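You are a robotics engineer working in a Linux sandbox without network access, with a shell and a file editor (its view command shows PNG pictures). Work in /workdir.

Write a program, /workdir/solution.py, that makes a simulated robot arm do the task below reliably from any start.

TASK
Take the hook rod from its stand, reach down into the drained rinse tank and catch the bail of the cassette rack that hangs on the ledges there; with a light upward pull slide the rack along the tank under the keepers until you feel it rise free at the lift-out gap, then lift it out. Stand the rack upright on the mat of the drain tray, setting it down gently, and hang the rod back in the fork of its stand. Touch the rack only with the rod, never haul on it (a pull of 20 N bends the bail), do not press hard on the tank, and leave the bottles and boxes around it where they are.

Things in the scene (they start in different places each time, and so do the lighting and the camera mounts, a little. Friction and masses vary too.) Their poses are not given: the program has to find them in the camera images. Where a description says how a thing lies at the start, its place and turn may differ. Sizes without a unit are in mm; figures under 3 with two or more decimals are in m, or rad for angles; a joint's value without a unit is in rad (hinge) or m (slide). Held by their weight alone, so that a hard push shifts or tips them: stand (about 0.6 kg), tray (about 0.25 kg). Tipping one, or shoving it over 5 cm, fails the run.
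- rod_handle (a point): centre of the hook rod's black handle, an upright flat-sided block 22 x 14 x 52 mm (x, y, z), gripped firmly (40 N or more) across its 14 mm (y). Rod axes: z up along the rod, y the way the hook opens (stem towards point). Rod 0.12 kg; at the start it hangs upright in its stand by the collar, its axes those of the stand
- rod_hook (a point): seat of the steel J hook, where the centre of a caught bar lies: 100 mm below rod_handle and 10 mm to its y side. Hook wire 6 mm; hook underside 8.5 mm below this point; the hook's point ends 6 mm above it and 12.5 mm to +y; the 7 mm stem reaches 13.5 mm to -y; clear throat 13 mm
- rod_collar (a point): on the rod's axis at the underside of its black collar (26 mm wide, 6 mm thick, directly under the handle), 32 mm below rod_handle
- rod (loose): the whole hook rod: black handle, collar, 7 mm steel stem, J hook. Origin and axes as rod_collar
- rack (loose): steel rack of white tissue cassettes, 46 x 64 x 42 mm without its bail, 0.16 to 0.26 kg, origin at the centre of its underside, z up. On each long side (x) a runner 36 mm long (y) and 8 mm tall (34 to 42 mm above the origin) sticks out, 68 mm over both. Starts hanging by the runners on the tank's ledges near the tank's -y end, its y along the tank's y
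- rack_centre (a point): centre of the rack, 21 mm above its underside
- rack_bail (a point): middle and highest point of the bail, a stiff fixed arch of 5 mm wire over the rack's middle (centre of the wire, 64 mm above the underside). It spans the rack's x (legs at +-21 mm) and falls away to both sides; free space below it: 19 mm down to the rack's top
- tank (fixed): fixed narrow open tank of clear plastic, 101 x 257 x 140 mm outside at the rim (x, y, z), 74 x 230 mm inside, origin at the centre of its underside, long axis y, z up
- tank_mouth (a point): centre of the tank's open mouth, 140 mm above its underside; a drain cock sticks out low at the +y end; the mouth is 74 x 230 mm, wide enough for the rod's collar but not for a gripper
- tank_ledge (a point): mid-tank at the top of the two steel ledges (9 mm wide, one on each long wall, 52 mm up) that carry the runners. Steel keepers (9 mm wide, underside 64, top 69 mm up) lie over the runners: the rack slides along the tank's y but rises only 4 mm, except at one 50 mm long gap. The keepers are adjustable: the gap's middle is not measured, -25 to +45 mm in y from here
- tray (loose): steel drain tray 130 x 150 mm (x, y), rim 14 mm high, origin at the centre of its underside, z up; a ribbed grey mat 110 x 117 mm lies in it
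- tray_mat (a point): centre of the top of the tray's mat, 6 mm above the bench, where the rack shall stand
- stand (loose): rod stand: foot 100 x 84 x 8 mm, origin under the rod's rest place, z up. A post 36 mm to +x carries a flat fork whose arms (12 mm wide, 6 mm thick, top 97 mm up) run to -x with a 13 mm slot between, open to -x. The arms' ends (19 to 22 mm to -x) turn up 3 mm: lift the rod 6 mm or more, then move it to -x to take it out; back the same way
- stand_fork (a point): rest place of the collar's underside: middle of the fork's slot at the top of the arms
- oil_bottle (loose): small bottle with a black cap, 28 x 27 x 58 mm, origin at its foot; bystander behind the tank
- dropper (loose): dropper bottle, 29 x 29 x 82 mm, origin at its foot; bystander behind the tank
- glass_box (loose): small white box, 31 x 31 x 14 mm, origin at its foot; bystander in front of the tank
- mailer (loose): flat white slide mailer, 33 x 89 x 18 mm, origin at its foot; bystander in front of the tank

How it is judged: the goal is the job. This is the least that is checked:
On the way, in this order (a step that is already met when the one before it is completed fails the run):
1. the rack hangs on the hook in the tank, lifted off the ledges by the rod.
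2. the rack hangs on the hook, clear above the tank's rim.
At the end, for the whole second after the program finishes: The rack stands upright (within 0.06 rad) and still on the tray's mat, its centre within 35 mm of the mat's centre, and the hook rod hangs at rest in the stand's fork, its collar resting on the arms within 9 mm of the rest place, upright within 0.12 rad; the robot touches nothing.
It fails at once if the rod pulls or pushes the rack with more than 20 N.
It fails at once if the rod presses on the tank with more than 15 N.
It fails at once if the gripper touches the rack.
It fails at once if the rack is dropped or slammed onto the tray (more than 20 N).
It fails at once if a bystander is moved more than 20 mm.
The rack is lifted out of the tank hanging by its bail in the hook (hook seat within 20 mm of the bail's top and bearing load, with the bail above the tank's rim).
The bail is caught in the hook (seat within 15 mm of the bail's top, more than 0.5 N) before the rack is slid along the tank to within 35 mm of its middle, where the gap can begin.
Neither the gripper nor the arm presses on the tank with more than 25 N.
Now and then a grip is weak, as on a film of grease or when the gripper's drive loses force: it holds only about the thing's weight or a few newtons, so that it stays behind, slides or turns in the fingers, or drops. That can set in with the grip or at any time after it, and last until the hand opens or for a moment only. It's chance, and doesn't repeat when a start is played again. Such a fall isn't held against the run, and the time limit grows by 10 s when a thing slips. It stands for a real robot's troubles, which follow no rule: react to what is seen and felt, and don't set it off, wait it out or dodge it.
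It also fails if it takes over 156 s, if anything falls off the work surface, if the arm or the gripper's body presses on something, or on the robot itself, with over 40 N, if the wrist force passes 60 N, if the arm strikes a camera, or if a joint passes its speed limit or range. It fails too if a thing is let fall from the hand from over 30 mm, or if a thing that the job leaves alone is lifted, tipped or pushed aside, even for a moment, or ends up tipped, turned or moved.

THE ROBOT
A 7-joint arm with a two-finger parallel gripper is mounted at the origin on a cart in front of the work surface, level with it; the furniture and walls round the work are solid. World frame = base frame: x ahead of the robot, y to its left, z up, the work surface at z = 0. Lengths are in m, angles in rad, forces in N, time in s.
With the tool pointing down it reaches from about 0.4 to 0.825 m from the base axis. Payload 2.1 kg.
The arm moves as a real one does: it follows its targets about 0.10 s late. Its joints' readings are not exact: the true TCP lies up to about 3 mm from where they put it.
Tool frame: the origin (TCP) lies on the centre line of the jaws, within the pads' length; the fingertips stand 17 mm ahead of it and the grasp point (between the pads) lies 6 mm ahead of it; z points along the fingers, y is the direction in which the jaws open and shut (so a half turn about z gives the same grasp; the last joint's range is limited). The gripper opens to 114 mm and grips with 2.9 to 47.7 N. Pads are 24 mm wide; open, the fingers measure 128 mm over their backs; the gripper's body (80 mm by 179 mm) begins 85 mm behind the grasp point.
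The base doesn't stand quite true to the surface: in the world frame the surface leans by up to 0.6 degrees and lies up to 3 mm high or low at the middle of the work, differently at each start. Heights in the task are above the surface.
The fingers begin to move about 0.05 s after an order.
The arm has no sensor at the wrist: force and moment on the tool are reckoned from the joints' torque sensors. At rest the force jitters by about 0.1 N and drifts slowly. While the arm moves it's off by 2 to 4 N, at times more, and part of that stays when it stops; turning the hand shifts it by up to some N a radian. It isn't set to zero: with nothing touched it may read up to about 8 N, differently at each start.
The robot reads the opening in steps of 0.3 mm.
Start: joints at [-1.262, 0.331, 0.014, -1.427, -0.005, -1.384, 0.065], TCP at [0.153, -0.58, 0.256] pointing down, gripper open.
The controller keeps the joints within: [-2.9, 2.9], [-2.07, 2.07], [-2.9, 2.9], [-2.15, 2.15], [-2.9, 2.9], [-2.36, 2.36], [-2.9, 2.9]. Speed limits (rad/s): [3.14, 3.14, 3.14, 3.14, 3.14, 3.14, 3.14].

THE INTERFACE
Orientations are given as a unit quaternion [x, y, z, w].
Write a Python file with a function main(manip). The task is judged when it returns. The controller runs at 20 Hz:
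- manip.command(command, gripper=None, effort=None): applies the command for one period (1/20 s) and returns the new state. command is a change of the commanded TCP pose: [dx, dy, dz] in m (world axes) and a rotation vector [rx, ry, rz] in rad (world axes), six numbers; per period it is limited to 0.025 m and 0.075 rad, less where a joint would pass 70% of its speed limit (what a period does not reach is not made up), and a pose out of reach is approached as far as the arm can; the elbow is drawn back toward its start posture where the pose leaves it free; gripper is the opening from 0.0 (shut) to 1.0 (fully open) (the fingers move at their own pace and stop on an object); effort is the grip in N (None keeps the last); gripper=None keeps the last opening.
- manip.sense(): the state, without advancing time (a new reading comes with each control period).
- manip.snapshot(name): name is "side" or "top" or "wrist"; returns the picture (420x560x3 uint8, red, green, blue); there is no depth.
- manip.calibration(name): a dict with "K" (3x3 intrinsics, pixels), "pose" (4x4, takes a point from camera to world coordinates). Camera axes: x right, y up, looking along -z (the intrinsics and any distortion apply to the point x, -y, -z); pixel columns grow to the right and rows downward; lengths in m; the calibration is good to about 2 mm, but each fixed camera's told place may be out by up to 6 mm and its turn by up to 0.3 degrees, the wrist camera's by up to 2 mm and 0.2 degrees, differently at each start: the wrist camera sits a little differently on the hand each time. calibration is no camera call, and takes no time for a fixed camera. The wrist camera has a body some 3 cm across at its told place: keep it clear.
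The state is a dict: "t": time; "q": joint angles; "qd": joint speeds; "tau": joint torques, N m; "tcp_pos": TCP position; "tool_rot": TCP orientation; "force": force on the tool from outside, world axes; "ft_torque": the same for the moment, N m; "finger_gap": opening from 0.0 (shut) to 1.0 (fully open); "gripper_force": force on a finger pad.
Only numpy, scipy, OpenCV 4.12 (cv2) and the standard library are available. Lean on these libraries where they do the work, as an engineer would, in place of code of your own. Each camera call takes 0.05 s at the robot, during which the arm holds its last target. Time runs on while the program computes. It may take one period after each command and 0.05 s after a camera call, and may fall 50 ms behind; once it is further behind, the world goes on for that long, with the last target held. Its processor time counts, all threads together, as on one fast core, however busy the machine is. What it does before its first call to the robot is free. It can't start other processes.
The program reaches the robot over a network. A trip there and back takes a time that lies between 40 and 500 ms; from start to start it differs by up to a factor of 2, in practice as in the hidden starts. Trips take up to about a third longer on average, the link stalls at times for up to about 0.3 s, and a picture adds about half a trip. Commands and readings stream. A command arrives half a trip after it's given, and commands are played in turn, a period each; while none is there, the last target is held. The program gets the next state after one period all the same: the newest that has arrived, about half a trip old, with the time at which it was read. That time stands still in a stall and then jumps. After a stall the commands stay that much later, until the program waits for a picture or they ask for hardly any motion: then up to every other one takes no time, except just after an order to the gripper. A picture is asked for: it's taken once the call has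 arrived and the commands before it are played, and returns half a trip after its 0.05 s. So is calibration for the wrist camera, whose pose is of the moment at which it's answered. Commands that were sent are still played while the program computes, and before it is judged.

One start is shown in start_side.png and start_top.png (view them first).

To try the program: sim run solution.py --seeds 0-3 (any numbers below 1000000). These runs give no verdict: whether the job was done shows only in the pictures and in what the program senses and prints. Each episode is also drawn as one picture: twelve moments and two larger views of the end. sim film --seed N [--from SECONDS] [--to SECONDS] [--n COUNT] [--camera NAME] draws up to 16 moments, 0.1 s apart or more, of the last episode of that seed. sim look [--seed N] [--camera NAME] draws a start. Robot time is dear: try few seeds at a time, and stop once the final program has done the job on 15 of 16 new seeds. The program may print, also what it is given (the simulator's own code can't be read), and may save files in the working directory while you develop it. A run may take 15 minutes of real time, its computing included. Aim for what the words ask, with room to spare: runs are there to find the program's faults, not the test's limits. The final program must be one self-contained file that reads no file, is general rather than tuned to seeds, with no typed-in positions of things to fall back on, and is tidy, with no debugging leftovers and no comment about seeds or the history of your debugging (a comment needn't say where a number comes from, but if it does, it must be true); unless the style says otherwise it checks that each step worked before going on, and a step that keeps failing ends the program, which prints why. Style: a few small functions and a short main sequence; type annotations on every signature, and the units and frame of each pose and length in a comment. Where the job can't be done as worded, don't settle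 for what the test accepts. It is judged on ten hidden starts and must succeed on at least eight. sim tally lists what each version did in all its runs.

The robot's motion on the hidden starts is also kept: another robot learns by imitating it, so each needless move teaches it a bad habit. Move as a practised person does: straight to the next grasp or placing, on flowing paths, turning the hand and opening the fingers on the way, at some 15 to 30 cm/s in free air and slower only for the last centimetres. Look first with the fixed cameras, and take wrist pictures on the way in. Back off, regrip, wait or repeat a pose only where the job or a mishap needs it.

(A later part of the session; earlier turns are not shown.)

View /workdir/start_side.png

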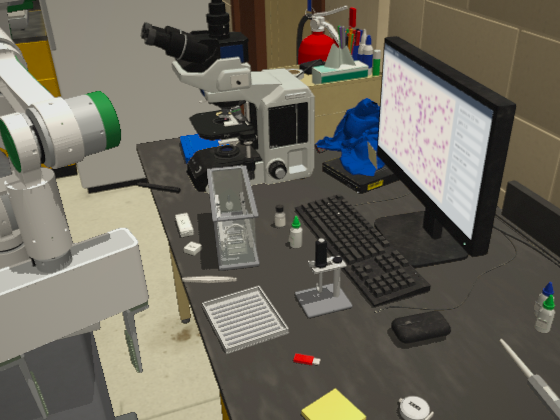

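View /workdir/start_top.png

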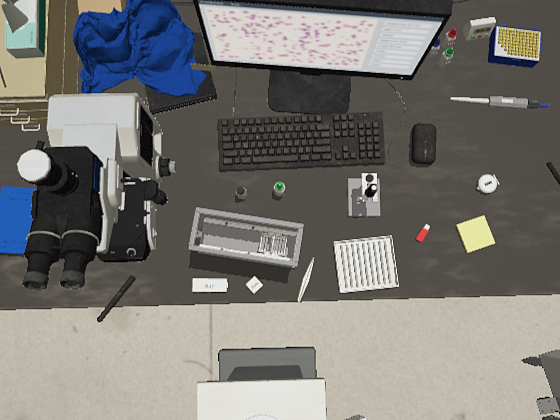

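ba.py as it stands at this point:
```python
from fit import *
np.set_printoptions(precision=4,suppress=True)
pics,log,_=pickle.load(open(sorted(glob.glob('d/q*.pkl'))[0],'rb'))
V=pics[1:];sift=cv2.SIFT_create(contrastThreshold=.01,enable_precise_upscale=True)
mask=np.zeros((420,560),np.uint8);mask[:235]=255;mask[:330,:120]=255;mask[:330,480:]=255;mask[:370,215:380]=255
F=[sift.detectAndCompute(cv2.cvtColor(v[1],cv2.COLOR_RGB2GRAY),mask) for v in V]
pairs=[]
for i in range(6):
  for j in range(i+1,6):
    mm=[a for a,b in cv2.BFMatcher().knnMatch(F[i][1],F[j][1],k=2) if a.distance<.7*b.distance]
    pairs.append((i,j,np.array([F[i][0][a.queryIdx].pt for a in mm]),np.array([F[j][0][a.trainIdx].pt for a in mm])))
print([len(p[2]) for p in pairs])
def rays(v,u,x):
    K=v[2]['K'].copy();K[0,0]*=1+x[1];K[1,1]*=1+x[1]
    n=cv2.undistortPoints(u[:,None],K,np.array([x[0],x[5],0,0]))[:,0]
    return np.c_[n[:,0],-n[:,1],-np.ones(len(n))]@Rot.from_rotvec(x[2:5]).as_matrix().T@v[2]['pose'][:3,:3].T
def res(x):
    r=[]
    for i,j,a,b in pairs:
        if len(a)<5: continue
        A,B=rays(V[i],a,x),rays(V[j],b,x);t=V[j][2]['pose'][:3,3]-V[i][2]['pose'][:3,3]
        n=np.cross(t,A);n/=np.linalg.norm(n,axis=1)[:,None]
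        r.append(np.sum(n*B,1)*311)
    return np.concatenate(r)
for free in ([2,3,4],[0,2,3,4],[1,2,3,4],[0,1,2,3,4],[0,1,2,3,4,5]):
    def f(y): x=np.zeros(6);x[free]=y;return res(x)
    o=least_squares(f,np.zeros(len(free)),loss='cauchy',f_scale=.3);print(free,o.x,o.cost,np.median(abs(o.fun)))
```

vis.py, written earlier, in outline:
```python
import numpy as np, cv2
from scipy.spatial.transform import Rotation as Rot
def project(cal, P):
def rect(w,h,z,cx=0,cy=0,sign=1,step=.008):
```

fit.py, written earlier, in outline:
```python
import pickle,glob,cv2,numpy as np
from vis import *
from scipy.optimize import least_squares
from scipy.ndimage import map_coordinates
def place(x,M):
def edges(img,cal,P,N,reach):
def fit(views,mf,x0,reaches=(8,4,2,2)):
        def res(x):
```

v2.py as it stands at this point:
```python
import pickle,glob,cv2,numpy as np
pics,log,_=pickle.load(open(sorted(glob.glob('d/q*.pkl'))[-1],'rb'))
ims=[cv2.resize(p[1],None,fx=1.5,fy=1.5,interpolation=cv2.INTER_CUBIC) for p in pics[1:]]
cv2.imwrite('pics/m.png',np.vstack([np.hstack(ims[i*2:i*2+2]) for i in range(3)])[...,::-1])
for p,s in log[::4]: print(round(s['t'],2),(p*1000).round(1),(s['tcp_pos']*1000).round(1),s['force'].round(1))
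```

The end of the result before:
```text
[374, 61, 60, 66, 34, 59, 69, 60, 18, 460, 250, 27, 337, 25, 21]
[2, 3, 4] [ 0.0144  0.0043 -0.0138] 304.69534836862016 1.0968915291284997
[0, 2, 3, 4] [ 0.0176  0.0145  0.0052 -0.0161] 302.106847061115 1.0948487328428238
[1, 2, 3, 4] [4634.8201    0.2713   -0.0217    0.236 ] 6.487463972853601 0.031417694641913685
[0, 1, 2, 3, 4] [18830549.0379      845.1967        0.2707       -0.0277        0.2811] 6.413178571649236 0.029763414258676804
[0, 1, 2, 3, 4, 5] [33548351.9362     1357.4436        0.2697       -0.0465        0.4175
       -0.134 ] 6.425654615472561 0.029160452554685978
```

```bash
cd /workdir; cat >> ba.py <<'E'
print()
for i,j,a,b in pairs:
    if len(a)<50: continue
    out=[]
    for k in (0.04,0,-.02,-.04,-.06,-.08,-.1,-.13):
        K=V[0][2]['K'];A,B=[cv2.undistortPoints(u[:,None],K,np.array([k,0,0,0]),P=K)[:,0] for u in (a,b)]
        H,inl=cv2.findHomography(A,B,cv2.RANSAC,1.5)
        e=np.linalg.norm(cv2.perspectiveTransform(A[:,None],H)[:,0]-B,axis=1)
        out.append(np.percentile(e,40))
    print(i,j,np.array(out))
# straightness of the bench edge
g=V[2][1].astype(float).mean(2)
for v in (V[5],V[0]):
  g=v[1].astype(float).mean(2);P=[]
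  for x in range(3,557,4):
    d=np.diff(g[200:375,x-2:x+3].mean(1));k=d.argmax()
    if d[k]>40 and 2<k<170: w=d[k-2:k+3];P.append((x,200.5+k+(w*np.arange(-2,3)).sum()/w.sum()))
  P=np.array(P);print(P[::5].round(1).tolist())
E
python3 ba.py | tail -n +8
```

```text

0 1 [0.4751 0.4225 0.4541 0.5616 0.57   0.6869 0.6802 1.055 ]
0 2 [ 5.4272  5.779   5.9366  5.6678  5.6126  4.2512 28.5232  7.6745]
0 3 [4.855  5.0345 5.169  5.3463 5.2665 5.0427 5.7222 5.4949]
0 4 [ 58.4881  65.2908  75.2436  75.8232  76.425   91.9612  63.0307 100.0166]
1 2 [54.0471 58.7415 57.6106 57.6986 58.1002 59.2326 59.5201 61.725 ]
1 3 [ 80.6151  81.5143  81.996   82.5033  83.03    83.5626  84.1347 100.2499]
1 4 [73.6298 32.1039 76.4338 29.6086 31.3952 80.8749 79.5529 79.7414]
2 3 [0.3652 0.3456 0.3514 0.3766 0.4263 0.5143 0.6503 0.6211]
2 4 [0.6864 0.6475 0.6239 0.6681 0.7728 0.8248 0.937  1.2422]
3 4 [0.4885 0.5189 0.561  0.618  0.6189 0.6444 0.768  0.9826]
[[3.0, 361.6], [23.0, 250.6], [43.0, 249.7], [63.0, 248.7], [83.0, 246.9], [103.0, 245.6], [123.0, 244.6], [143.0, 243.6], [163.0, 242.6], [283.0, 235.7], [303.0, 234.3], [323.0, 232.7], [347.0, 231.7], [375.0, 229.7], [395.0, 228.7], [415.0, 227.7], [439.0, 226.3], [459.0, 224.7], [479.0, 223.6], [503.0, 222.7], [523.0, 221.5], [543.0, 219.8]]
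[[3.0, 303.8], [35.0, 238.5], [55.0, 235.7], [87.0, 348.1], [107.0, 347.2], [279.0, 333.7], [303.0, 331.4], [323.0, 327.0], [343.0, 324.5], [363.0, 322.5], [383.0, 320.6], [403.0, 318.6], [479.0, 311.2], [499.0, 309.5], [519.0, 307.5], [539.0, 305.5]]
```

```bash
cd /workdir; (sed '/^if __name__/,$d' vis.py; sed -e '/^if __name__/,$d' -e '/from vis/d' fit.py) > lib.py; cp lib.py probe3.py; cat >> probe3.py <<'E'
import time
def down(yaw): return Rot.from_euler('z',yaw)*Rot.from_euler('x',np.pi)
def main(m):
    np.set_printoptions(precision=4,suppress=True)
    log=[];pics=[]
    img=m.snapshot('top');cal=m.calibration('top');pics.append(('top',img,cal,m.sense()))
    tank,tray,stand=[search(img,cal,M) for M in (TANK,TRAY,STAND)]
    s=m.sense();st={'p':s['tcp_pos'].copy(),'R':Rot.from_quat(s['tool_rot']),'tag':''}
    def step(d,rv=(0,0,0),**k):
        s=m.command(np.r_[d,rv],**k);st['p']=st['p']+d;st['R']=Rot.from_rotvec(rv)*st['R'];log.append((st['p'],s,st['tag']));return s
    def hold(n,**k):
        for i in range(n): s=step(np.zeros(3),**k)
        return s
    def move(p,R=None,v=.2,**k):
        p0,R0=st['p'],st['R'];rv=(R*R0.inv()).as_rotvec() if R is not None else np.zeros(3);p=np.array(p)
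        n=int(max(np.linalg.norm(p-p0)/v*1.57*20,np.linalg.norm(rv)*1.57/.05,8));a=0
        for i in range(1,n+1):
            b=.5-.5*np.cos(np.pi*i/n);step((p-p0)*(b-a),rv*(b-a),**k);a=b
    def snap(n=8):
        hold(n);im=m.snapshot('wrist');s=m.sense();c=m.calibration('wrist');s2=m.sense();pics.append(('wrist',im,c,s2))
        print(s['t'],s2['t'],np.round(1000*(s['tcp_pos']-st['p']),1),np.round(1000*(s2['tcp_pos']-st['p']),1),np.round((Rot.from_quat(s2['tool_rot'])*st['R'].inv()).as_rotvec(),4),s2['force'].round(1))
        return pics[-1]
    try:
        move([*stand[1:3],.21],down(stand[3]),gripper=.5);v=snap(16)
        st['p']=v[3]['tcp_pos'].copy();st['R']=Rot.from_quat(v[3]['tool_rot'])
        S=np.vstack([box(.1,.084,.008,n=(20,20)),box(.071,.037,.097,cx=.014,n=(10,20))])
        x=fit([v],lambda x:S,[*stand[1:3],0,stand[3]],(8,4,2,2))[0];print('stand',x)
        x=fit([v],lambda x:S,x,(2,2))[0];print('stand',x)
        Rs=Rot.from_euler('z',x[3]);g=np.array([x[0],x[1],np.clip(x[2],-.003,.003)+.130])
        st['tag']='grasp';move(g,down(x[3]),v=.1);snap()
        hold(25,gripper=0,effort=45);snap(0)
        st['tag']='lift';move(g+[0,0,.012]);snap()
        move(g+Rs.apply([-.045,0,.012]));move(g+Rs.apply([-.045,0,.14]));snap()
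        Rt=Rot.from_euler('z',tank[3]);c=np.r_[tank[1:3],0]+Rt.apply([0,-.09,.27])
        st['tag']='tank';move(c,down(tank[3]));v=snap()
        T=np.vstack([box(.101,.257,.14),box(.074,.23,.14,sign=-1)])
        x=fit([v],lambda x:T,[*tank[1:3],0,tank[3]],(8,4,2,2))[0];print('tank',x)
        Rt=Rot.from_euler('z',x[3]);c=np.r_[x[:2],0]+Rt.apply([0,-.098,.195])
        move(c+[0,0,.04],down(x[3]));snap();move(c);snap()
        st['tag']='probe';f0=hold(5)['force']
        for i in range(300):
            s=step([0,0,-.0002 if i>10 else -.001])
            if s['force'][2]-f0[2]>6: break
        st['tag']='hold';
        for i in range(40):
            s=hold(1)
            if s['force'][2]-f0[2]>14: break
        st['tag']='up'
        for i in range(40): step([0,0,.0002])
        snap()
    finally:
        pickle.dump((pics,log,(tank,tray,stand)),open(f'/workdir/d/r{time.time():.3f}.pkl','wb'))
E
sim run probe3.py --seeds 1; cat > v2.py <<'E'
import pickle,glob,cv2,numpy as np
pics,log,_=pickle.load(open(sorted(glob.glob('d/r*.pkl'))[-1],'rb'))
ims=[cv2.resize(p[1][110:390,130:410],None,fx=2.3,fy=2.3,interpolation=cv2.INTER_CUBIC) for p in pics[1:]]
ims+=[ims[0]*0]*9
cv2.imwrite('pics/m.png',np.vstack([np.hstack(ims[i*3:i*3+3]) for i in range(3)])[...,::-1])
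for p,s,t in log[::3]:
  if t not in('','tank'): print(t,round(s['t'],2),(p*1000).round(1),(s['tcp_pos']*1000).round(1),s['force'].round(1),round(s['finger_gap']*114,1),round(s['gripper_force'],1))
E
python3 v2.py
```

View /workdir/pics/m.png

```text
seed 1: stopped at 11.63 s: the program stopped with an error, or used up its computing time (11.63 s, 0.2 s of it while the program computed)
  peaks (forces smoothed over 0.04 s; joint_speed as a share of its limit): {'wrist_N': 0.96, 'joint_speed': 0.08}
  printed:
    Traceback (most recent call last):
      File "/workdir/probe3.py", line 105, in main
        hold(25,gripper=0,effort=45);snap(0)
                                     ~~~~^^^
      File "/workdir/probe3.py", line 94, in snap
        hold(n);im=m.snapshot('wrist');s=m.sense();c=m.calibration('wrist');s2=m.sense();pics.append(('wrist',im,c,s2))
        ~~~~^^^
      File "/workdir/probe3.py", line 87, in hold
        return s
               ^
    UnboundLocalError: cannot access local variable 's' where it is not associated with a value
    6.4083 6.9417 [-1.8 -0.7  4.6] [-1.8 -0.6  4.6] [-0.0054 -0.0046 -0.0005] [ 4.5  5.6 -0.4]
    stand [ 0.5863 -0.3049 -0.005  -0.1357]
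    stand [ 0.5862 -0.3049 -0.0056 -0.136 ]
    9.5833 10.125 [-0.9  0.1 -0.8] [-0.1 -0.3 -0.1] [-0.0002 -0.0001 -0.0005] [1.  4.  0.3]
seed 1 drawn, picture: /workdir/pics/film_4_1.png
1 run
grasp 6.99 [ 583.2 -298.1  214.3] [ 583.1 -298.3  214.6] [ 4.9  5.6 -0.1] 56.9 0.0
grasp 7.15 [ 583.3 -298.4  210. ] [ 583.  -298.5  214.6] [ 4.1  4.7 -0.4] 56.9 0.0
grasp 7.3 [ 583.6 -299.2  200.9] [ 583.  -298.6  214.6] [ 3.6  4.4 -0.6] 56.9 0.0
grasp 7.45 [ 584.1 -300.1  188.2] [ 583.  -298.6  214.6] [ 3.1  4.3 -0.3] 56.9 0.0
grasp 7.58 [ 584.6 -301.3  173.4] [ 582.9 -298.8  214.5] [3.  4.6 0. ] 56.9 0.0
grasp 7.76 [ 585.1 -302.5  158.2] [ 582.8 -299.6  212.7] [4.5 4.5 1.7] 56.9 0.0
grasp 7.91 [ 585.6 -303.5  144.7] [ 585.6 -300.8  205.8] [2.3 3.9 0.1] 56.9 0.0
grasp 8.05 [ 586.  -304.4  134.2] [ 584.9 -300.8  193.8] [1.8 4.6 1.1] 56.9 0.0
grasp 8.2 [ 586.2 -304.8  128.2] [ 584.3 -301.3  179. ] [2.9 5.3 0.5] 56.9 0.0
grasp 8.36 [ 586.2 -304.9  127. ] [ 584.9 -302.4  162.8] [1.8 2.7 0.7] 56.9 0.0
grasp 8.47 [ 586.2 -304.9  127. ] [ 585.2 -303.3  151.5] [2.8 4.8 1.1] 56.9 0.0
grasp 8.65 [ 586.2 -304.9  127. ] [ 585.7 -304.4  137.6] [2.6 4.  0.4] 56.9 0.0
grasp 10.22 [ 586.2 -304.9  127. ] [ 586.1 -305.2  127. ] [ 1.6  3.8 -0.2] 56.9 0.0
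grasp 10.37 [ 586.2 -304.9  127. ] [ 586.2 -305.3  127. ] [ 1.4  3.8 -0.1] 56.9 0.0
grasp 10.53 [ 586.2 -304.9  127. ] [ 586.2 -305.3  127. ] [ 1.6  3.9 -0. ] 56.9 0.0
grasp 10.68 [ 586.2 -304.9  127. ] [ 586.2 -305.3  127. ] [ 1.5  3.8 -0. ] 56.9 0.0
grasp 10.83 [ 586.2 -304.9  127. ] [ 586.2 -305.4  127. ] [2.3 3.8 0.1] 43.4 0.0
grasp 10.97 [ 586.2 -304.9  127. ] [ 586.2 -305.3  127. ] [2.4 3.9 0.4] 24.4 0.0
grasp 11.09 [ 586.2 -304.9  127. ] [ 586.2 -305.1  127. ] [ 2.6  4.2 -0.6] 13.8 45.0
grasp 11.23 [ 586.2 -304.9  127. ] [ 586.2 -305.2  127. ] [ 2.6  4.  -0.6] 13.8 45.0
```

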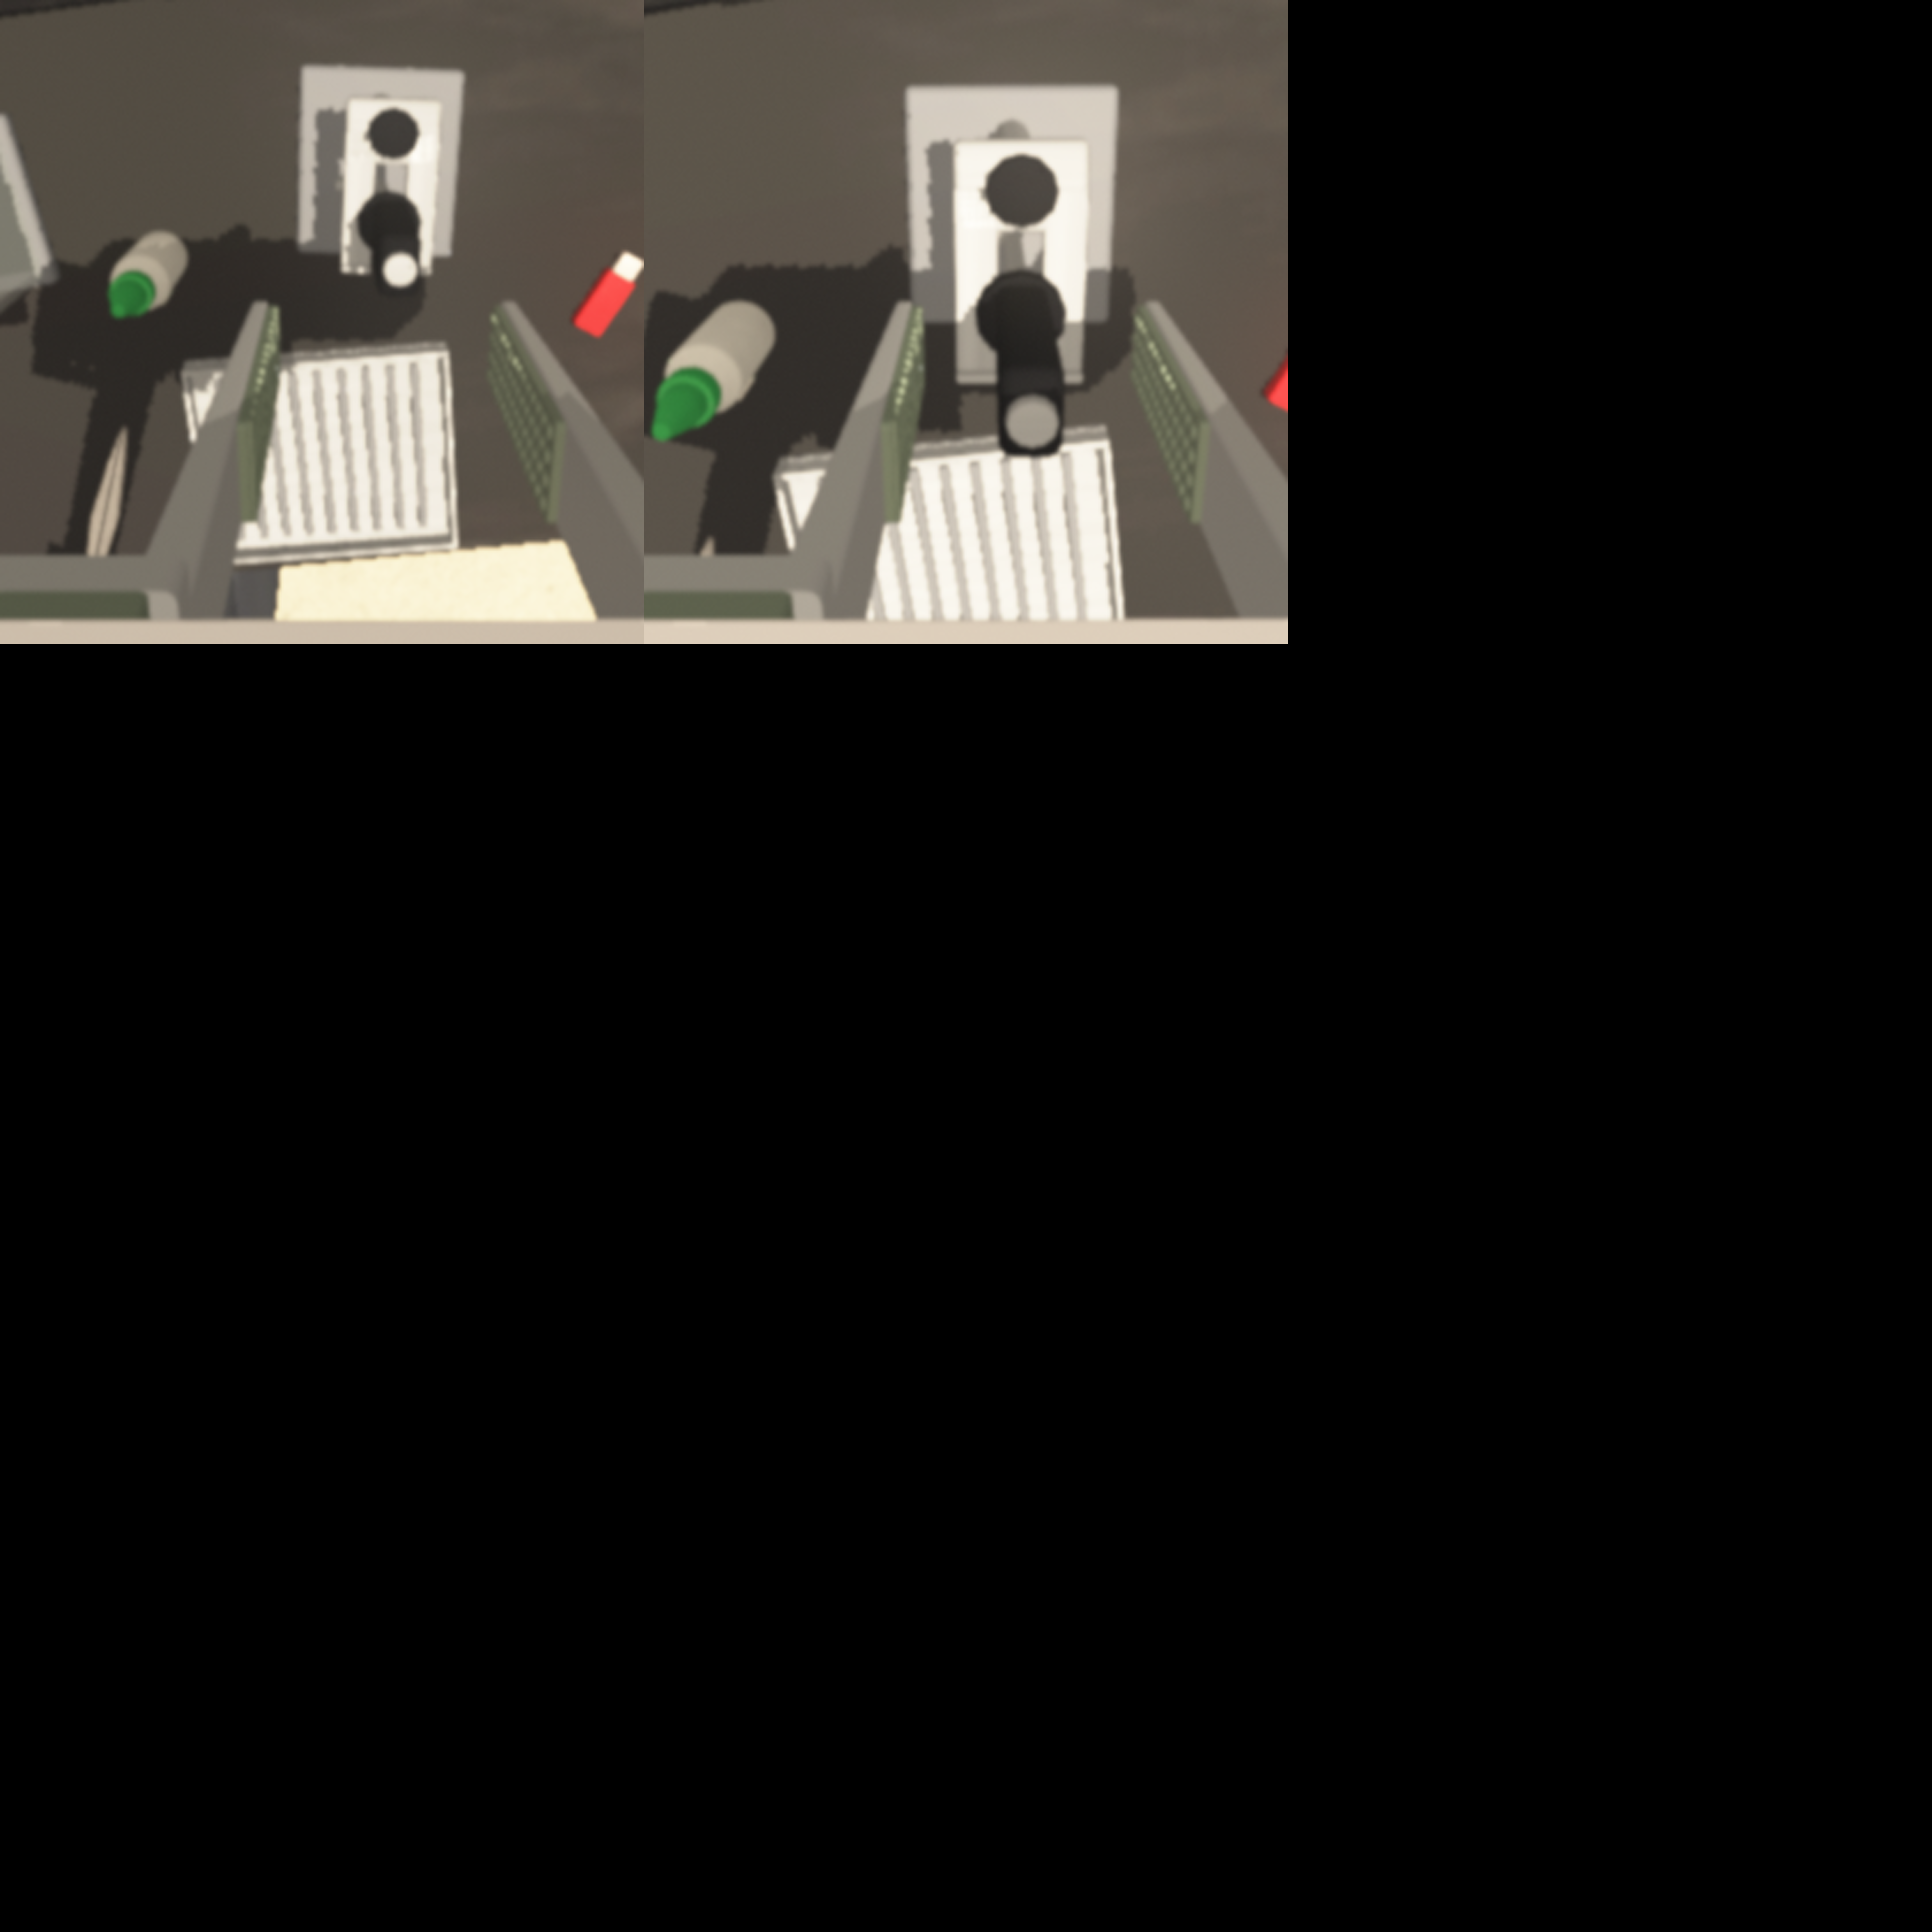

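```bash
cd /workdir; sed -i 's/snap(0)/snap(1)/' probe3.py; sim run probe3.py --seeds 1; python3 v2.py | grep -v ^grasp
```

View /workdir/pics/m.png

```text
seed 1: ran (34.73 s, 0.2 s of it while the program computed)
  peaks (forces smoothed over 0.04 s; joint_speed as a share of its limit): {'wrist_N': 15.02, 'joint_speed': 0.27}
  printed:
    6.4083 6.9417 [-1.8 -0.7  4.6] [-1.8 -0.6  4.6] [-0.0054 -0.0046 -0.0005] [ 4.5  5.6 -0.4]
    stand [ 0.5863 -0.3049 -0.005  -0.1357]
    stand [ 0.5862 -0.3049 -0.0056 -0.136 ]
    9.5833 10.125 [-0.9  0.1 -0.8] [-0.1 -0.3 -0.1] [-0.0002 -0.0001 -0.0005] [1.  4.  0.3]
    12.275 12.7833 [-0.1 -0.3 -0. ] [-0.1 -0.3 -0. ] [-0.0001 -0.0001 -0.0005] [ 2.6  4.  -0.7]
    14.425 15.0167 [ 0.1 -0.5 -0. ] [-0.  -0.4  0. ] [-0.0004 -0.0005 -0.0005] [ 3.   5.2 -3.9]
    17.6167 18.1333 [-1.7  0.5 -0.2] [-1.2  0.6  0.1] [ 0.0017  0.004  -0.0015] [ 2.3  4.6 -7.9]
    21.15 21.7083 [2.5 5.9 1.9] [-0.5  0.5  0.5] [0.0003 0.0013 0.0011] [ 2.3  6.4 -1.3]
    tank [ 0.5844  0.0059 -0.0014  0.0819]
    23.3167 23.85 [-0.8  0.3 -0.8] [-0.1  0.2 -0.1] [-0.0001  0.0001  0.0005] [ 3.4  5.7 -1.6]
    25.5 26.05 [-0.1 -0.2 -0.1] [-0.1 -0.2 -0.1] [-0.0002 -0.0003 -0.0002] [ 4.4  5.4 -0.9]
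    32.65 33.175 [-0.3 -0.3 -0.7] [-0.1 -0.3 -0. ] [-0.0001 -0.0002 -0.0005] [ 0.8  5.4 -2. ]
seed 1 drawn, picture: /workdir/pics/film_5_1.png
1 run
lift 12.95 [ 586.2 -304.9  130.7] [ 586.1 -305.3  127. ] [ 2.6  4.  -0.5] 14.1 6.9
lift 13.1 [ 586.2 -304.9  137.2] [ 586.1 -305.3  127. ] [ 2.8  3.8 -0.7] 14.1 6.9
lift 13.27 [ 586.2 -304.9  139. ] [ 586.1 -305.3  127. ] [ 2.8  4.  -0.7] 14.1 6.9
lift 13.41 [ 586.2 -304.9  139. ] [ 586.1 -305.3  127. ] [ 2.5  3.7 -0.9] 14.1 6.9
lift 13.55 [ 586.2 -304.9  139. ] [ 586.1 -305.4  128.6] [ 3.9  5.1 -1.7] 14.1 6.9
lift 15.08 [ 579.7 -304.   139. ] [ 586.2 -305.3  139. ] [ 3.   5.2 -3.9] 14.1 6.9
lift 15.27 [ 555.4 -300.7  139. ] [ 586.2 -305.3  139. ] [ 2.8  5.3 -3.9] 14.1 6.9
lift 15.42 [ 541.7 -298.8  139. ] [ 586.2 -305.3  139. ] [ 3.   5.1 -4. ] 14.1 6.9
lift 15.57 [ 541.7 -298.8  146. ] [ 586.2 -305.3  139. ] [ 3.   5.  -4.3] 14.1 6.9
lift 15.72 [ 541.7 -298.8  165.4] [ 581.7 -304.3  140.8] [ 4.5  4.1 -1.9] 14.1 6.9
lift 15.87 [ 541.7 -298.8  193. ] [ 561.3 -299.5  141.4] [ 3.6  2.4 -0.6] 14.1 6.9
lift 16.02 [ 541.7 -298.8  222.8] [ 546.  -296.7  141.6] [2.8 3.8 0.6] 13.8 45.0
lift 16.17 [ 541.7 -298.8  248.3] [ 544.  -296.8  143.3] [ 6.2  3.7 -2.1] 13.8 45.0
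lift 16.3 [ 541.7 -298.8  263.9] [ 537.3 -297.   153.7] [ 2.9  5.4 -4.4] 13.8 45.0
lift 16.45 [ 541.7 -298.8  267. ] [ 537.8 -298.9  179.5] [ 3.3  5.5 -4.2] 13.8 45.0
lift 16.61 [ 541.7 -298.8  267. ] [ 539.4 -299.3  208.9] [  5.3   6.7 -13. ] 13.8 45.0
lift 16.77 [ 541.7 -298.8  267. ] [ 535.9 -299.7  236.4] [  3.9   4.  -10.1] 13.8 45.0
probe 26.14 [592.4 -91.8 195. ] [592.3 -92.  194.9] [ 4.2  5.3 -1.1] 13.8 45.0
probe 26.29 [592.4 -91.8 195. ] [592.3 -92.  194.9] [ 4.4  5.4 -1.1] 13.8 45.0
probe 26.45 [592.4 -91.8 192. ] [592.2 -92.  194.9] [ 4.3  5.4 -1.2] 13.8 45.0
probe 26.6 [592.4 -91.8 189. ] [592.2 -92.  194.9] [ 4.4  5.4 -1.3] 13.8 45.0
probe 26.74 [592.4 -91.8 186. ] [592.  -92.3 194.8] [ 4.2  4.9 -1.3] 13.8 45.0
probe 26.9 [592.4 -91.8 183.8] [591.8 -92.5 194.6] [ 4.1  5.2 -1. ] 13.8 45.0
probe 27.05 [592.4 -91.8 183.2] [592.7 -92.4 193.7] [ 3.2  5.4 -0.7] 13.8 45.0
probe 27.2 [592.4 -91.8 182.6] [593.1 -92.3 191. ] [ 3.1  4.3 -1.7] 13.8 45.0
probe 27.33 [592.4 -91.8 182. ] [592.8 -92.2 187.9] [ 3.   5.  -1.7] 13.8 45.0
probe 27.51 [592.4 -91.8 181.4] [592.9 -92.4 185.7] [1.3 5.3 3. ] 13.8 45.0
probe 27.66 [592.4 -91.8 180.8] [592.9 -92.5 185.6] [0.1 5.5 6.1] 13.8 45.0
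hold 27.81 [592.4 -91.8 180.8] [592.9 -92.6 185.6] [-0.1  6.1  8. ] 13.8 45.0
hold 27.95 [592.4 -91.8 180.8] [592.9 -92.6 185.5] [-0.5  6.3  8.8] 13.8 45.0
hold 28.09 [592.4 -91.8 180.8] [592.9 -92.7 185.5] [-0.6  6.2 10.4] 13.8 45.0
hold 28.25 [592.4 -91.8 180.8] [592.9 -92.8 185.5] [-0.8  6.3 11.6] 13.8 45.1
hold 28.41 [592.4 -91.8 180.8] [592.9 -92.8 185.5] [-0.6  6.  11.9] 13.8 45.1
hold 28.56 [592.4 -91.8 180.8] [592.9 -92.8 185.4] [-0.7  5.9 12.2] 13.8 45.1
hold 28.7 [592.4 -91.8 180.8] [592.8 -92.8 185.4] [-0.5  5.9 12.1] 13.8 45.1
hold 28.85 [592.4 -91.8 180.8] [592.7 -92.8 185.4] [-0.5  6.  12.3] 13.8 45.1
hold 28.99 [592.4 -91.8 180.8] [592.7 -92.8 185.4] [-0.3  6.2 12.5] 13.8 45.1
hold 29.12 [592.4 -91.8 180.8] [592.6 -92.8 185.3] [ 0.   6.6 12.6] 13.8 45.1
hold 29.28 [592.4 -91.8 180.8] [592.6 -92.8 185.3] [ 0.1  6.7 12.8] 13.8 45.1
up 29.46 [592.4 -91.8 181. ] [592.5 -92.8 185.3] [-0.   6.4 13.2] 13.8 45.1
up 29.6 [592.4 -91.8 181.6] [592.5 -92.8 185.3] [ 0.   6.6 13.6] 13.8 45.1
up 29.75 [592.4 -91.8 182.2] [592.4 -92.8 185.3] [ 0.1  6.4 13.7] 13.8 45.1
up 29.87 [592.4 -91.8 182.8] [592.4 -92.8 185.3] [ 0.1  6.3 13.8] 13.8 45.1
up 30.06 [592.4 -91.8 183.4] [592.3 -92.8 185.2] [-0.   6.2 13.8] 13.8 45.1
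up 30.19 [592.4 -91.8 184. ] [592.3 -92.8 185.3] [-0.   6.3 13.1] 13.8 45.1
up 30.35 [592.4 -91.8 184.6] [592.3 -92.7 185.3] [ 0.5  6.7 11.2] 13.8 45.0
up 30.5 [592.4 -91.8 185.2] [592.3 -92.6 185.3] [1.6 7.4 9.5] 13.8 45.0
up 30.66 [592.4 -91.8 185.8] [592.2 -92.6 185.4] [2.  7.1 7.9] 13.8 45.0
up 30.8 [592.4 -91.8 186.4] [592.2 -92.5 185.4] [2.5 7.1 6.7] 13.8 45.0
up 30.95 [592.4 -91.8 187. ] [592.2 -92.4 185.4] [3.1 6.9 5.3] 13.8 45.0
up 31.1 [592.4 -91.8 187.6] [592.2 -92.4 185.5] [3.6 6.6 3.8] 13.8 45.0
up 31.22 [592.4 -91.8 188.2] [592.2 -92.3 185.5] [3.3 6.6 3.1] 13.8 45.0
up 31.41 [592.4 -91.8 188.8] [592.5 -92.3 185.7] [3.3 5.7 1.6] 13.8 45.0
up 31.54 [592.4 -91.8 188.8] [592.7 -92.2 185.8] [ 2.9  5.2 -0.1] 13.8 45.0
up 31.68 [592.4 -91.8 188.8] [592.2 -91.9 186. ] [ 2.3  6.2 -2.6] 13.8 45.0
```

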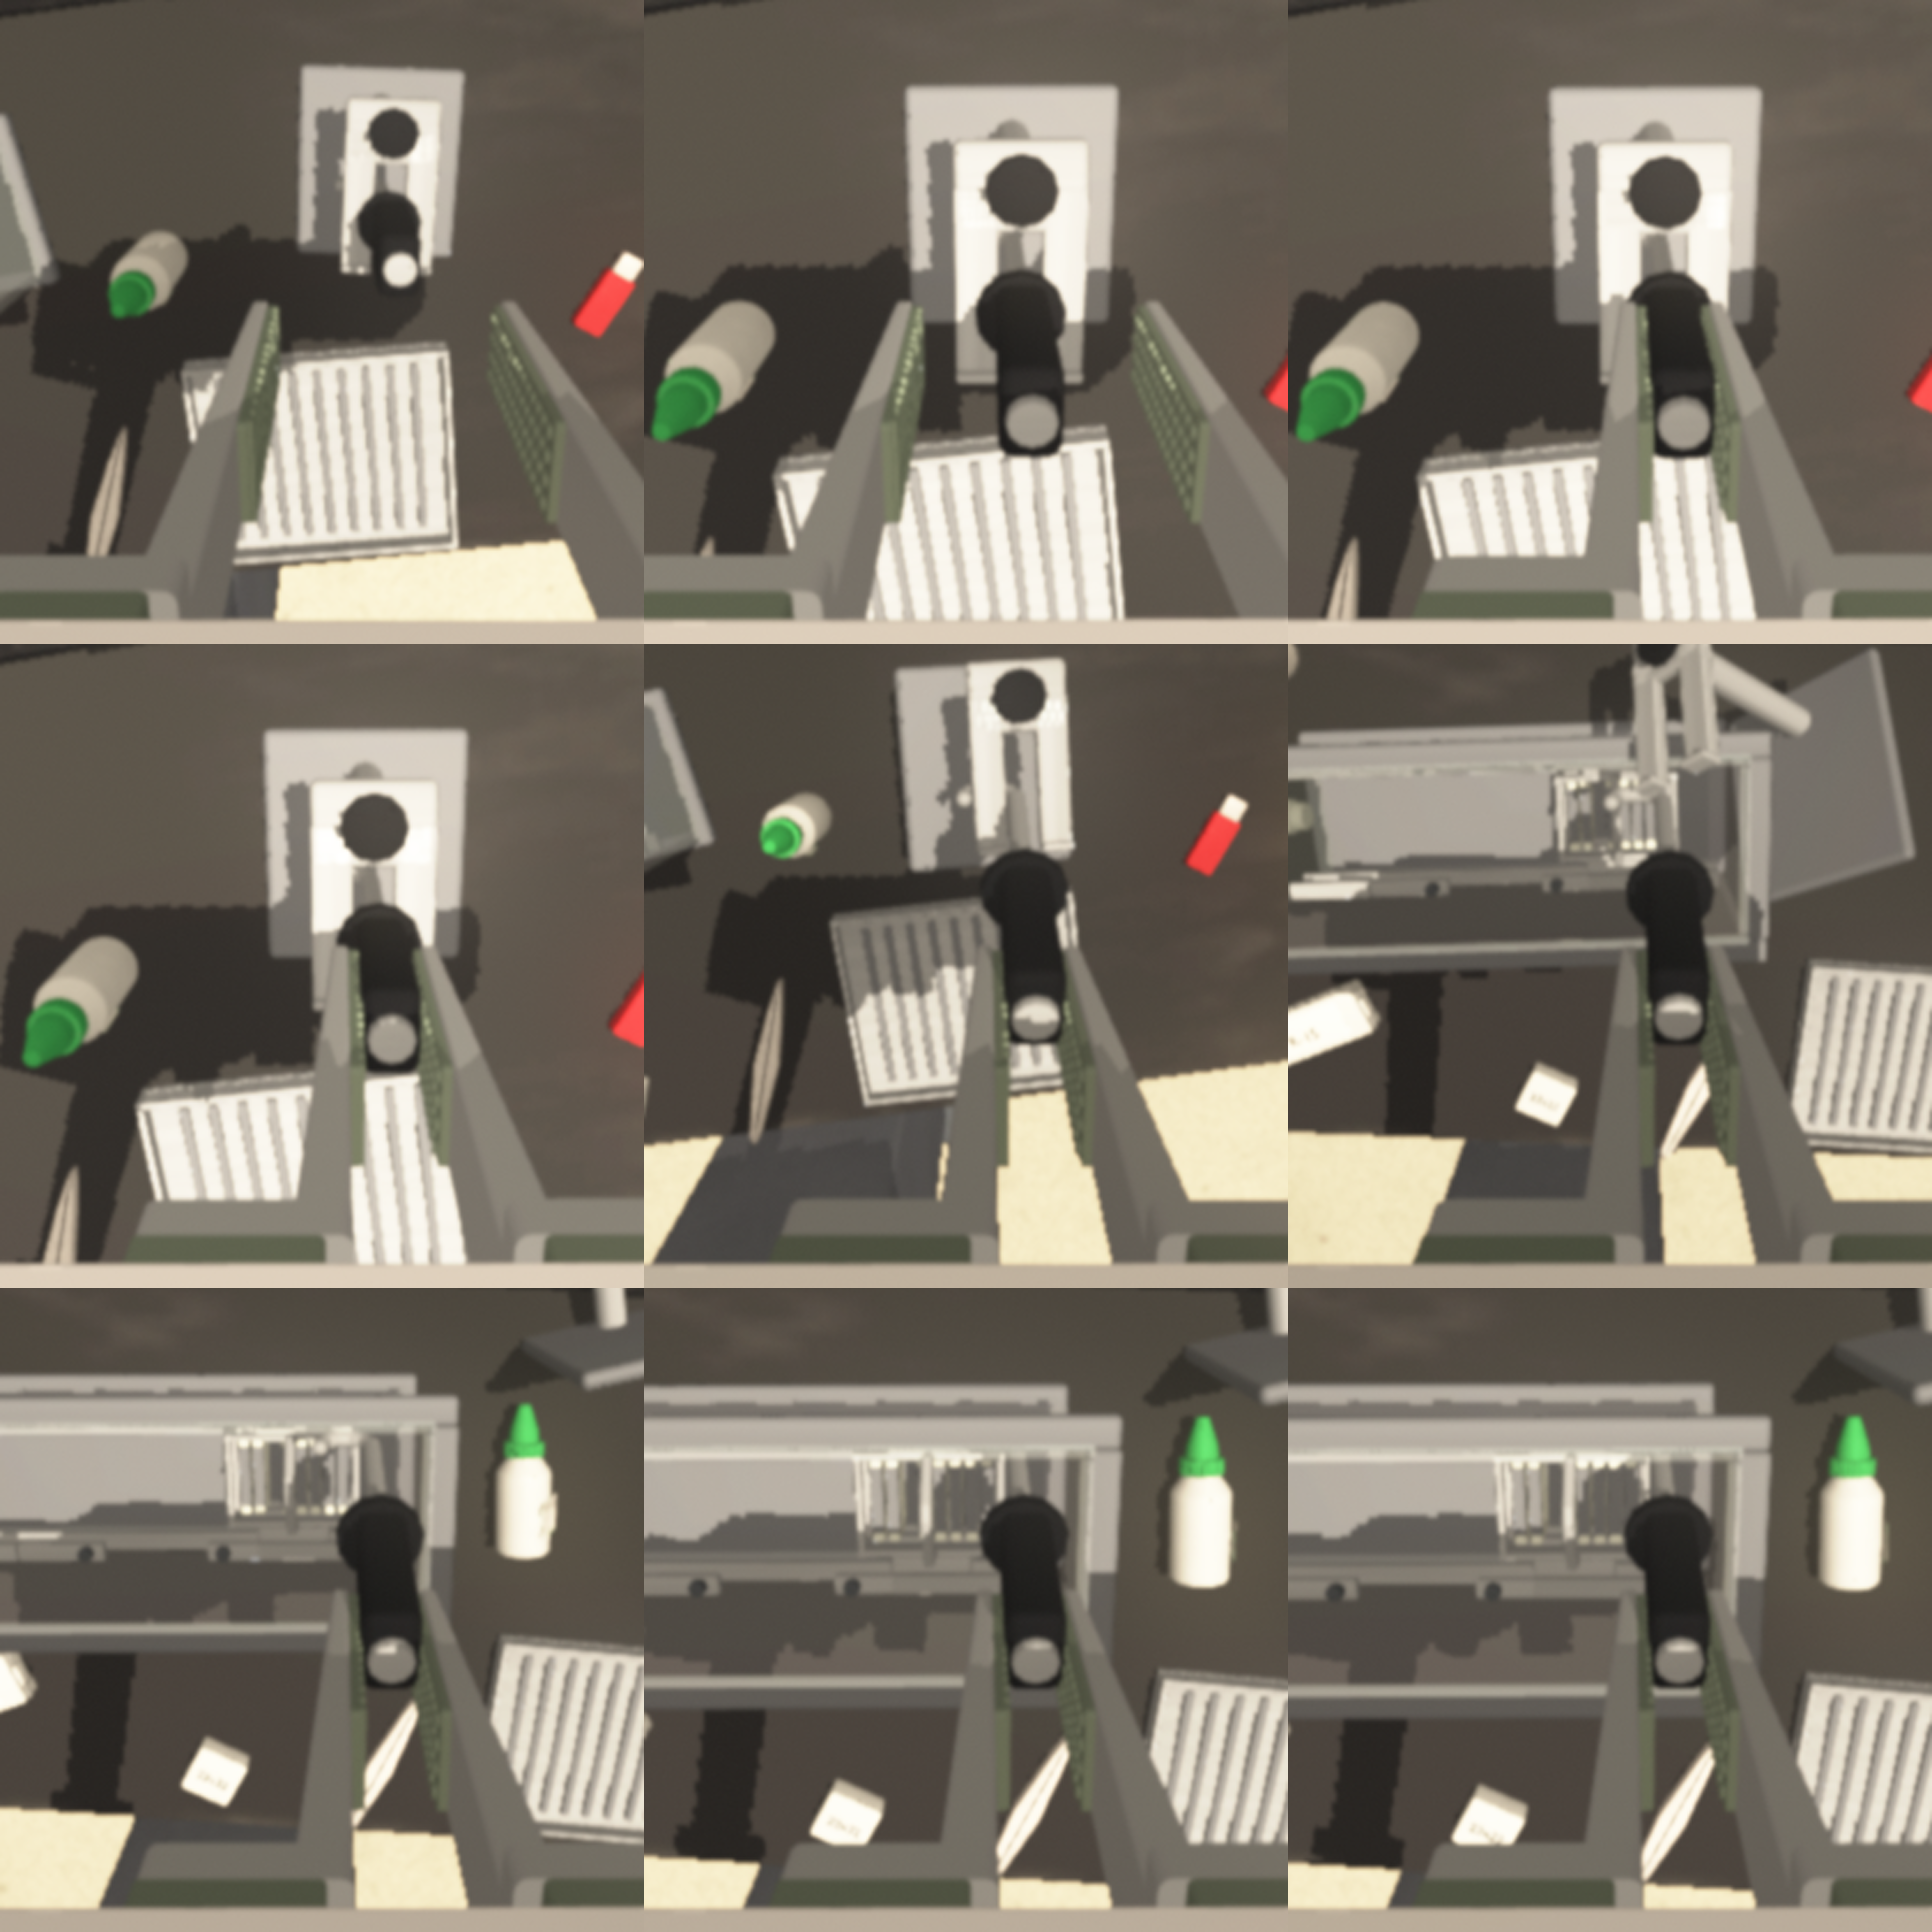

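```bash
cd /workdir; cat > v5.py <<'E'
from fit import *
np.set_printoptions(precision=4,suppress=True)
pics,log,(tank,tray,stand)=pickle.load(open(sorted(glob.glob('d/r*.pkl'))[-1],'rb'))
q=pickle.load(open(sorted(glob.glob('d/q*.pkl'))[-1],'rb'))[0]
print([(round(s['t'],2),round(s['gripper_force'],1),round(s['finger_gap']*114,1)) for p,s,t in log if 10.9<s['t']<13.1 or 15.7<s['t']<16.2])
def circ(r,z,cx=0,sign=1,a=np.linspace(0,2*np.pi,24,endpoint=False)):
    return np.c_[cx+r*np.cos(a),r*np.sin(a),a*0+z,-sign*np.cos(a),-sign*np.sin(a)]
V=[pics[1],pics[2],pics[4],q[3]]
x0=[.5862,-.3049,-.004,-.136]
for V in ([pics[1],pics[2],pics[4]],[pics[1],pics[2],pics[4],q[3]]):
  print('foot',fit(V,lambda x:box(x[4],x[5],.008,n=(20,20)),x0+[.1,.084],(4,2,2)))
  print('fork',fit(V,lambda x:box(x[4],x[5],.097,cx=.0135,n=(20,20)),x0+[.071,.037],(4,2,2)))
  print('knob',fit(V,lambda x:circ(x[4],.1,.036,-1),x0+[.01],(4,2,2)))
  print('cap',fit(V,lambda x:circ(x[4],.156),x0+[.0055],(5,3,2)))
  print('collar',fit(V,lambda x:circ(x[4],.1,0,-1,np.linspace(-2,2,20)),x0+[.013],(4,2,2)))
T=np.vstack([box(.101,.257,.14),box(.074,.23,.14,sign=-1)])
for v in pics[6:10]: print(fit([v],lambda x:T,[.5844,.0059,-.0014,.0819],(3,2,2)))
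print(fit(pics[6:10],lambda x:np.vstack([box(x[4],x[5],.14),box(x[6],x[7],.14,sign=-1)]),[.5844,.0059,-.0014,.0819,.101,.257,.074,.23],(3,2,2)))
for v in pics[1:7]+[q[6]]:print(fit([v],lambda x:box(.13,.15,.014,n=(20,20)),[.4234,-.2574,0,-.02],(5,3,2)))
E
python3 v5.py
```

```text
[(10.93, 0.0, 30.2), (10.97, 0.0, 24.4), (11.02, 0.0, 19.0), (11.06, 45.5, 13.8), (11.09, 45.0, 13.8), (11.12, 45.0, 13.8), (11.2, 45.0, 13.8), (11.23, 45.0, 13.8), (11.28, 25.3, 14.1), (11.37, 7.2, 14.1), (11.43, 7.0, 14.1), (12.86, 6.9, 14.1), (12.9, 6.9, 14.1), (12.95, 6.9, 14.1), (13.02, 6.9, 14.1), (13.05, 6.9, 14.1), (15.72, 6.9, 14.1), (15.72, 6.9, 14.1), (15.76, 6.9, 14.1), (15.87, 6.9, 14.1), (15.91, 45.0, 13.8), (15.97, 45.0, 13.8), (16.02, 45.0, 13.8), (16.05, 45.0, 13.8), (16.12, 45.0, 13.8), (16.17, 45.0, 13.8)]
foot (array([ 1.6656, -0.4425,  0.0554, -0.131 ,  2.2435,  0.0669]), np.float64(0.16081406087358519), 24)
fork (array([ 0.5775, -0.3053, -0.0292, -0.136 ,  0.084 ,  0.0408]), np.float64(0.1736183485100267), 118)
knob (array([ 0.6281, -0.2731,  0.0021, -1.6901,  0.5649]), np.float64(nan), 0)
cap (array([ 0.5868, -0.3036, -0.0027,  1.404 ,  0.192 ]), np.float64(8.914251110742785e-06), 1)
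collar (array([ 0.5871, -0.3037, -0.0063, -1.6691,  0.3219]), np.float64(nan), 0)
foot (array([ 0.7495, -0.3239, -0.0005, -0.1349,  0.4365,  0.0832]), np.float64(0.20387076134301263), 27)
fork (array([ 0.5869, -0.3045, -0.0039, -0.1323,  0.0742,  0.0375]), np.float64(0.30712445739158345), 190)
knob (array([ 0.6277, -0.2728, -0.0028, -1.6847,  0.4471]), np.float64(nan), 0)
cap (array([ 0.5863, -0.304 , -0.0023, -1.5268,  0.0294]), np.float64(0.04148761024134684), 7)
collar (array([ 0.5873, -0.304 , -0.0039, -1.666 ,  0.296 ]), np.float64(5.397462248622059e-06), 1)
(array([ 0.5844,  0.0059, -0.0014,  0.0816]), np.float64(0.5314662833857329), 149)
(array([0.586 , 0.0078, 0.0001, 0.0812]), np.float64(0.42201308836466406), 159)
(array([0.5853, 0.0077, 0.0002, 0.0811]), np.float64(0.31736199798060527), 136)
(array([0.586 , 0.0075, 0.0015, 0.0815]), np.float64(0.35828672281451857), 133)
(array([ 0.5848,  0.0068, -0.0023,  0.0852,  0.1017,  0.2563,  0.0761,
        0.2313]), np.float64(0.44122208585446215), 533)
(array([ 0.4244, -0.2582,  0.0048, -0.0212]), np.float64(0.1169440835348221), 63)
(array([ 0.426 , -0.2565,  0.0033, -0.0195]), np.float64(0.09439804080560274), 35)
(array([ 0.5941, -0.3696,  0.2584, -0.0223]), np.float64(nan), 0)
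(array([ 0.7361, -0.2285,  0.2835,  3.1185]), np.float64(nan), 0)
(array([ 0.4251, -0.2533,  0.0064, -0.02  ]), np.float64(0.06256131434453906), 40)
(array([ 0.4261, -0.2559,  0.007 , -0.0137]), np.float64(0.08160350439981368), 76)
(array([ 0.4237, -0.2565,  0.0045, -0.021 ]), np.float64(0.1177720391248929), 80)
numpy/_core/fromnumeric.py:3860: RuntimeWarning: Mean of empty slice.
  return _methods._mean(a, axis=axis, dtype=dtype,
numpy/_core/_methods.py:144: RuntimeWarning: invalid value encountered in scalar divide
  ret = ret.dtype.type(ret / rcount)
```

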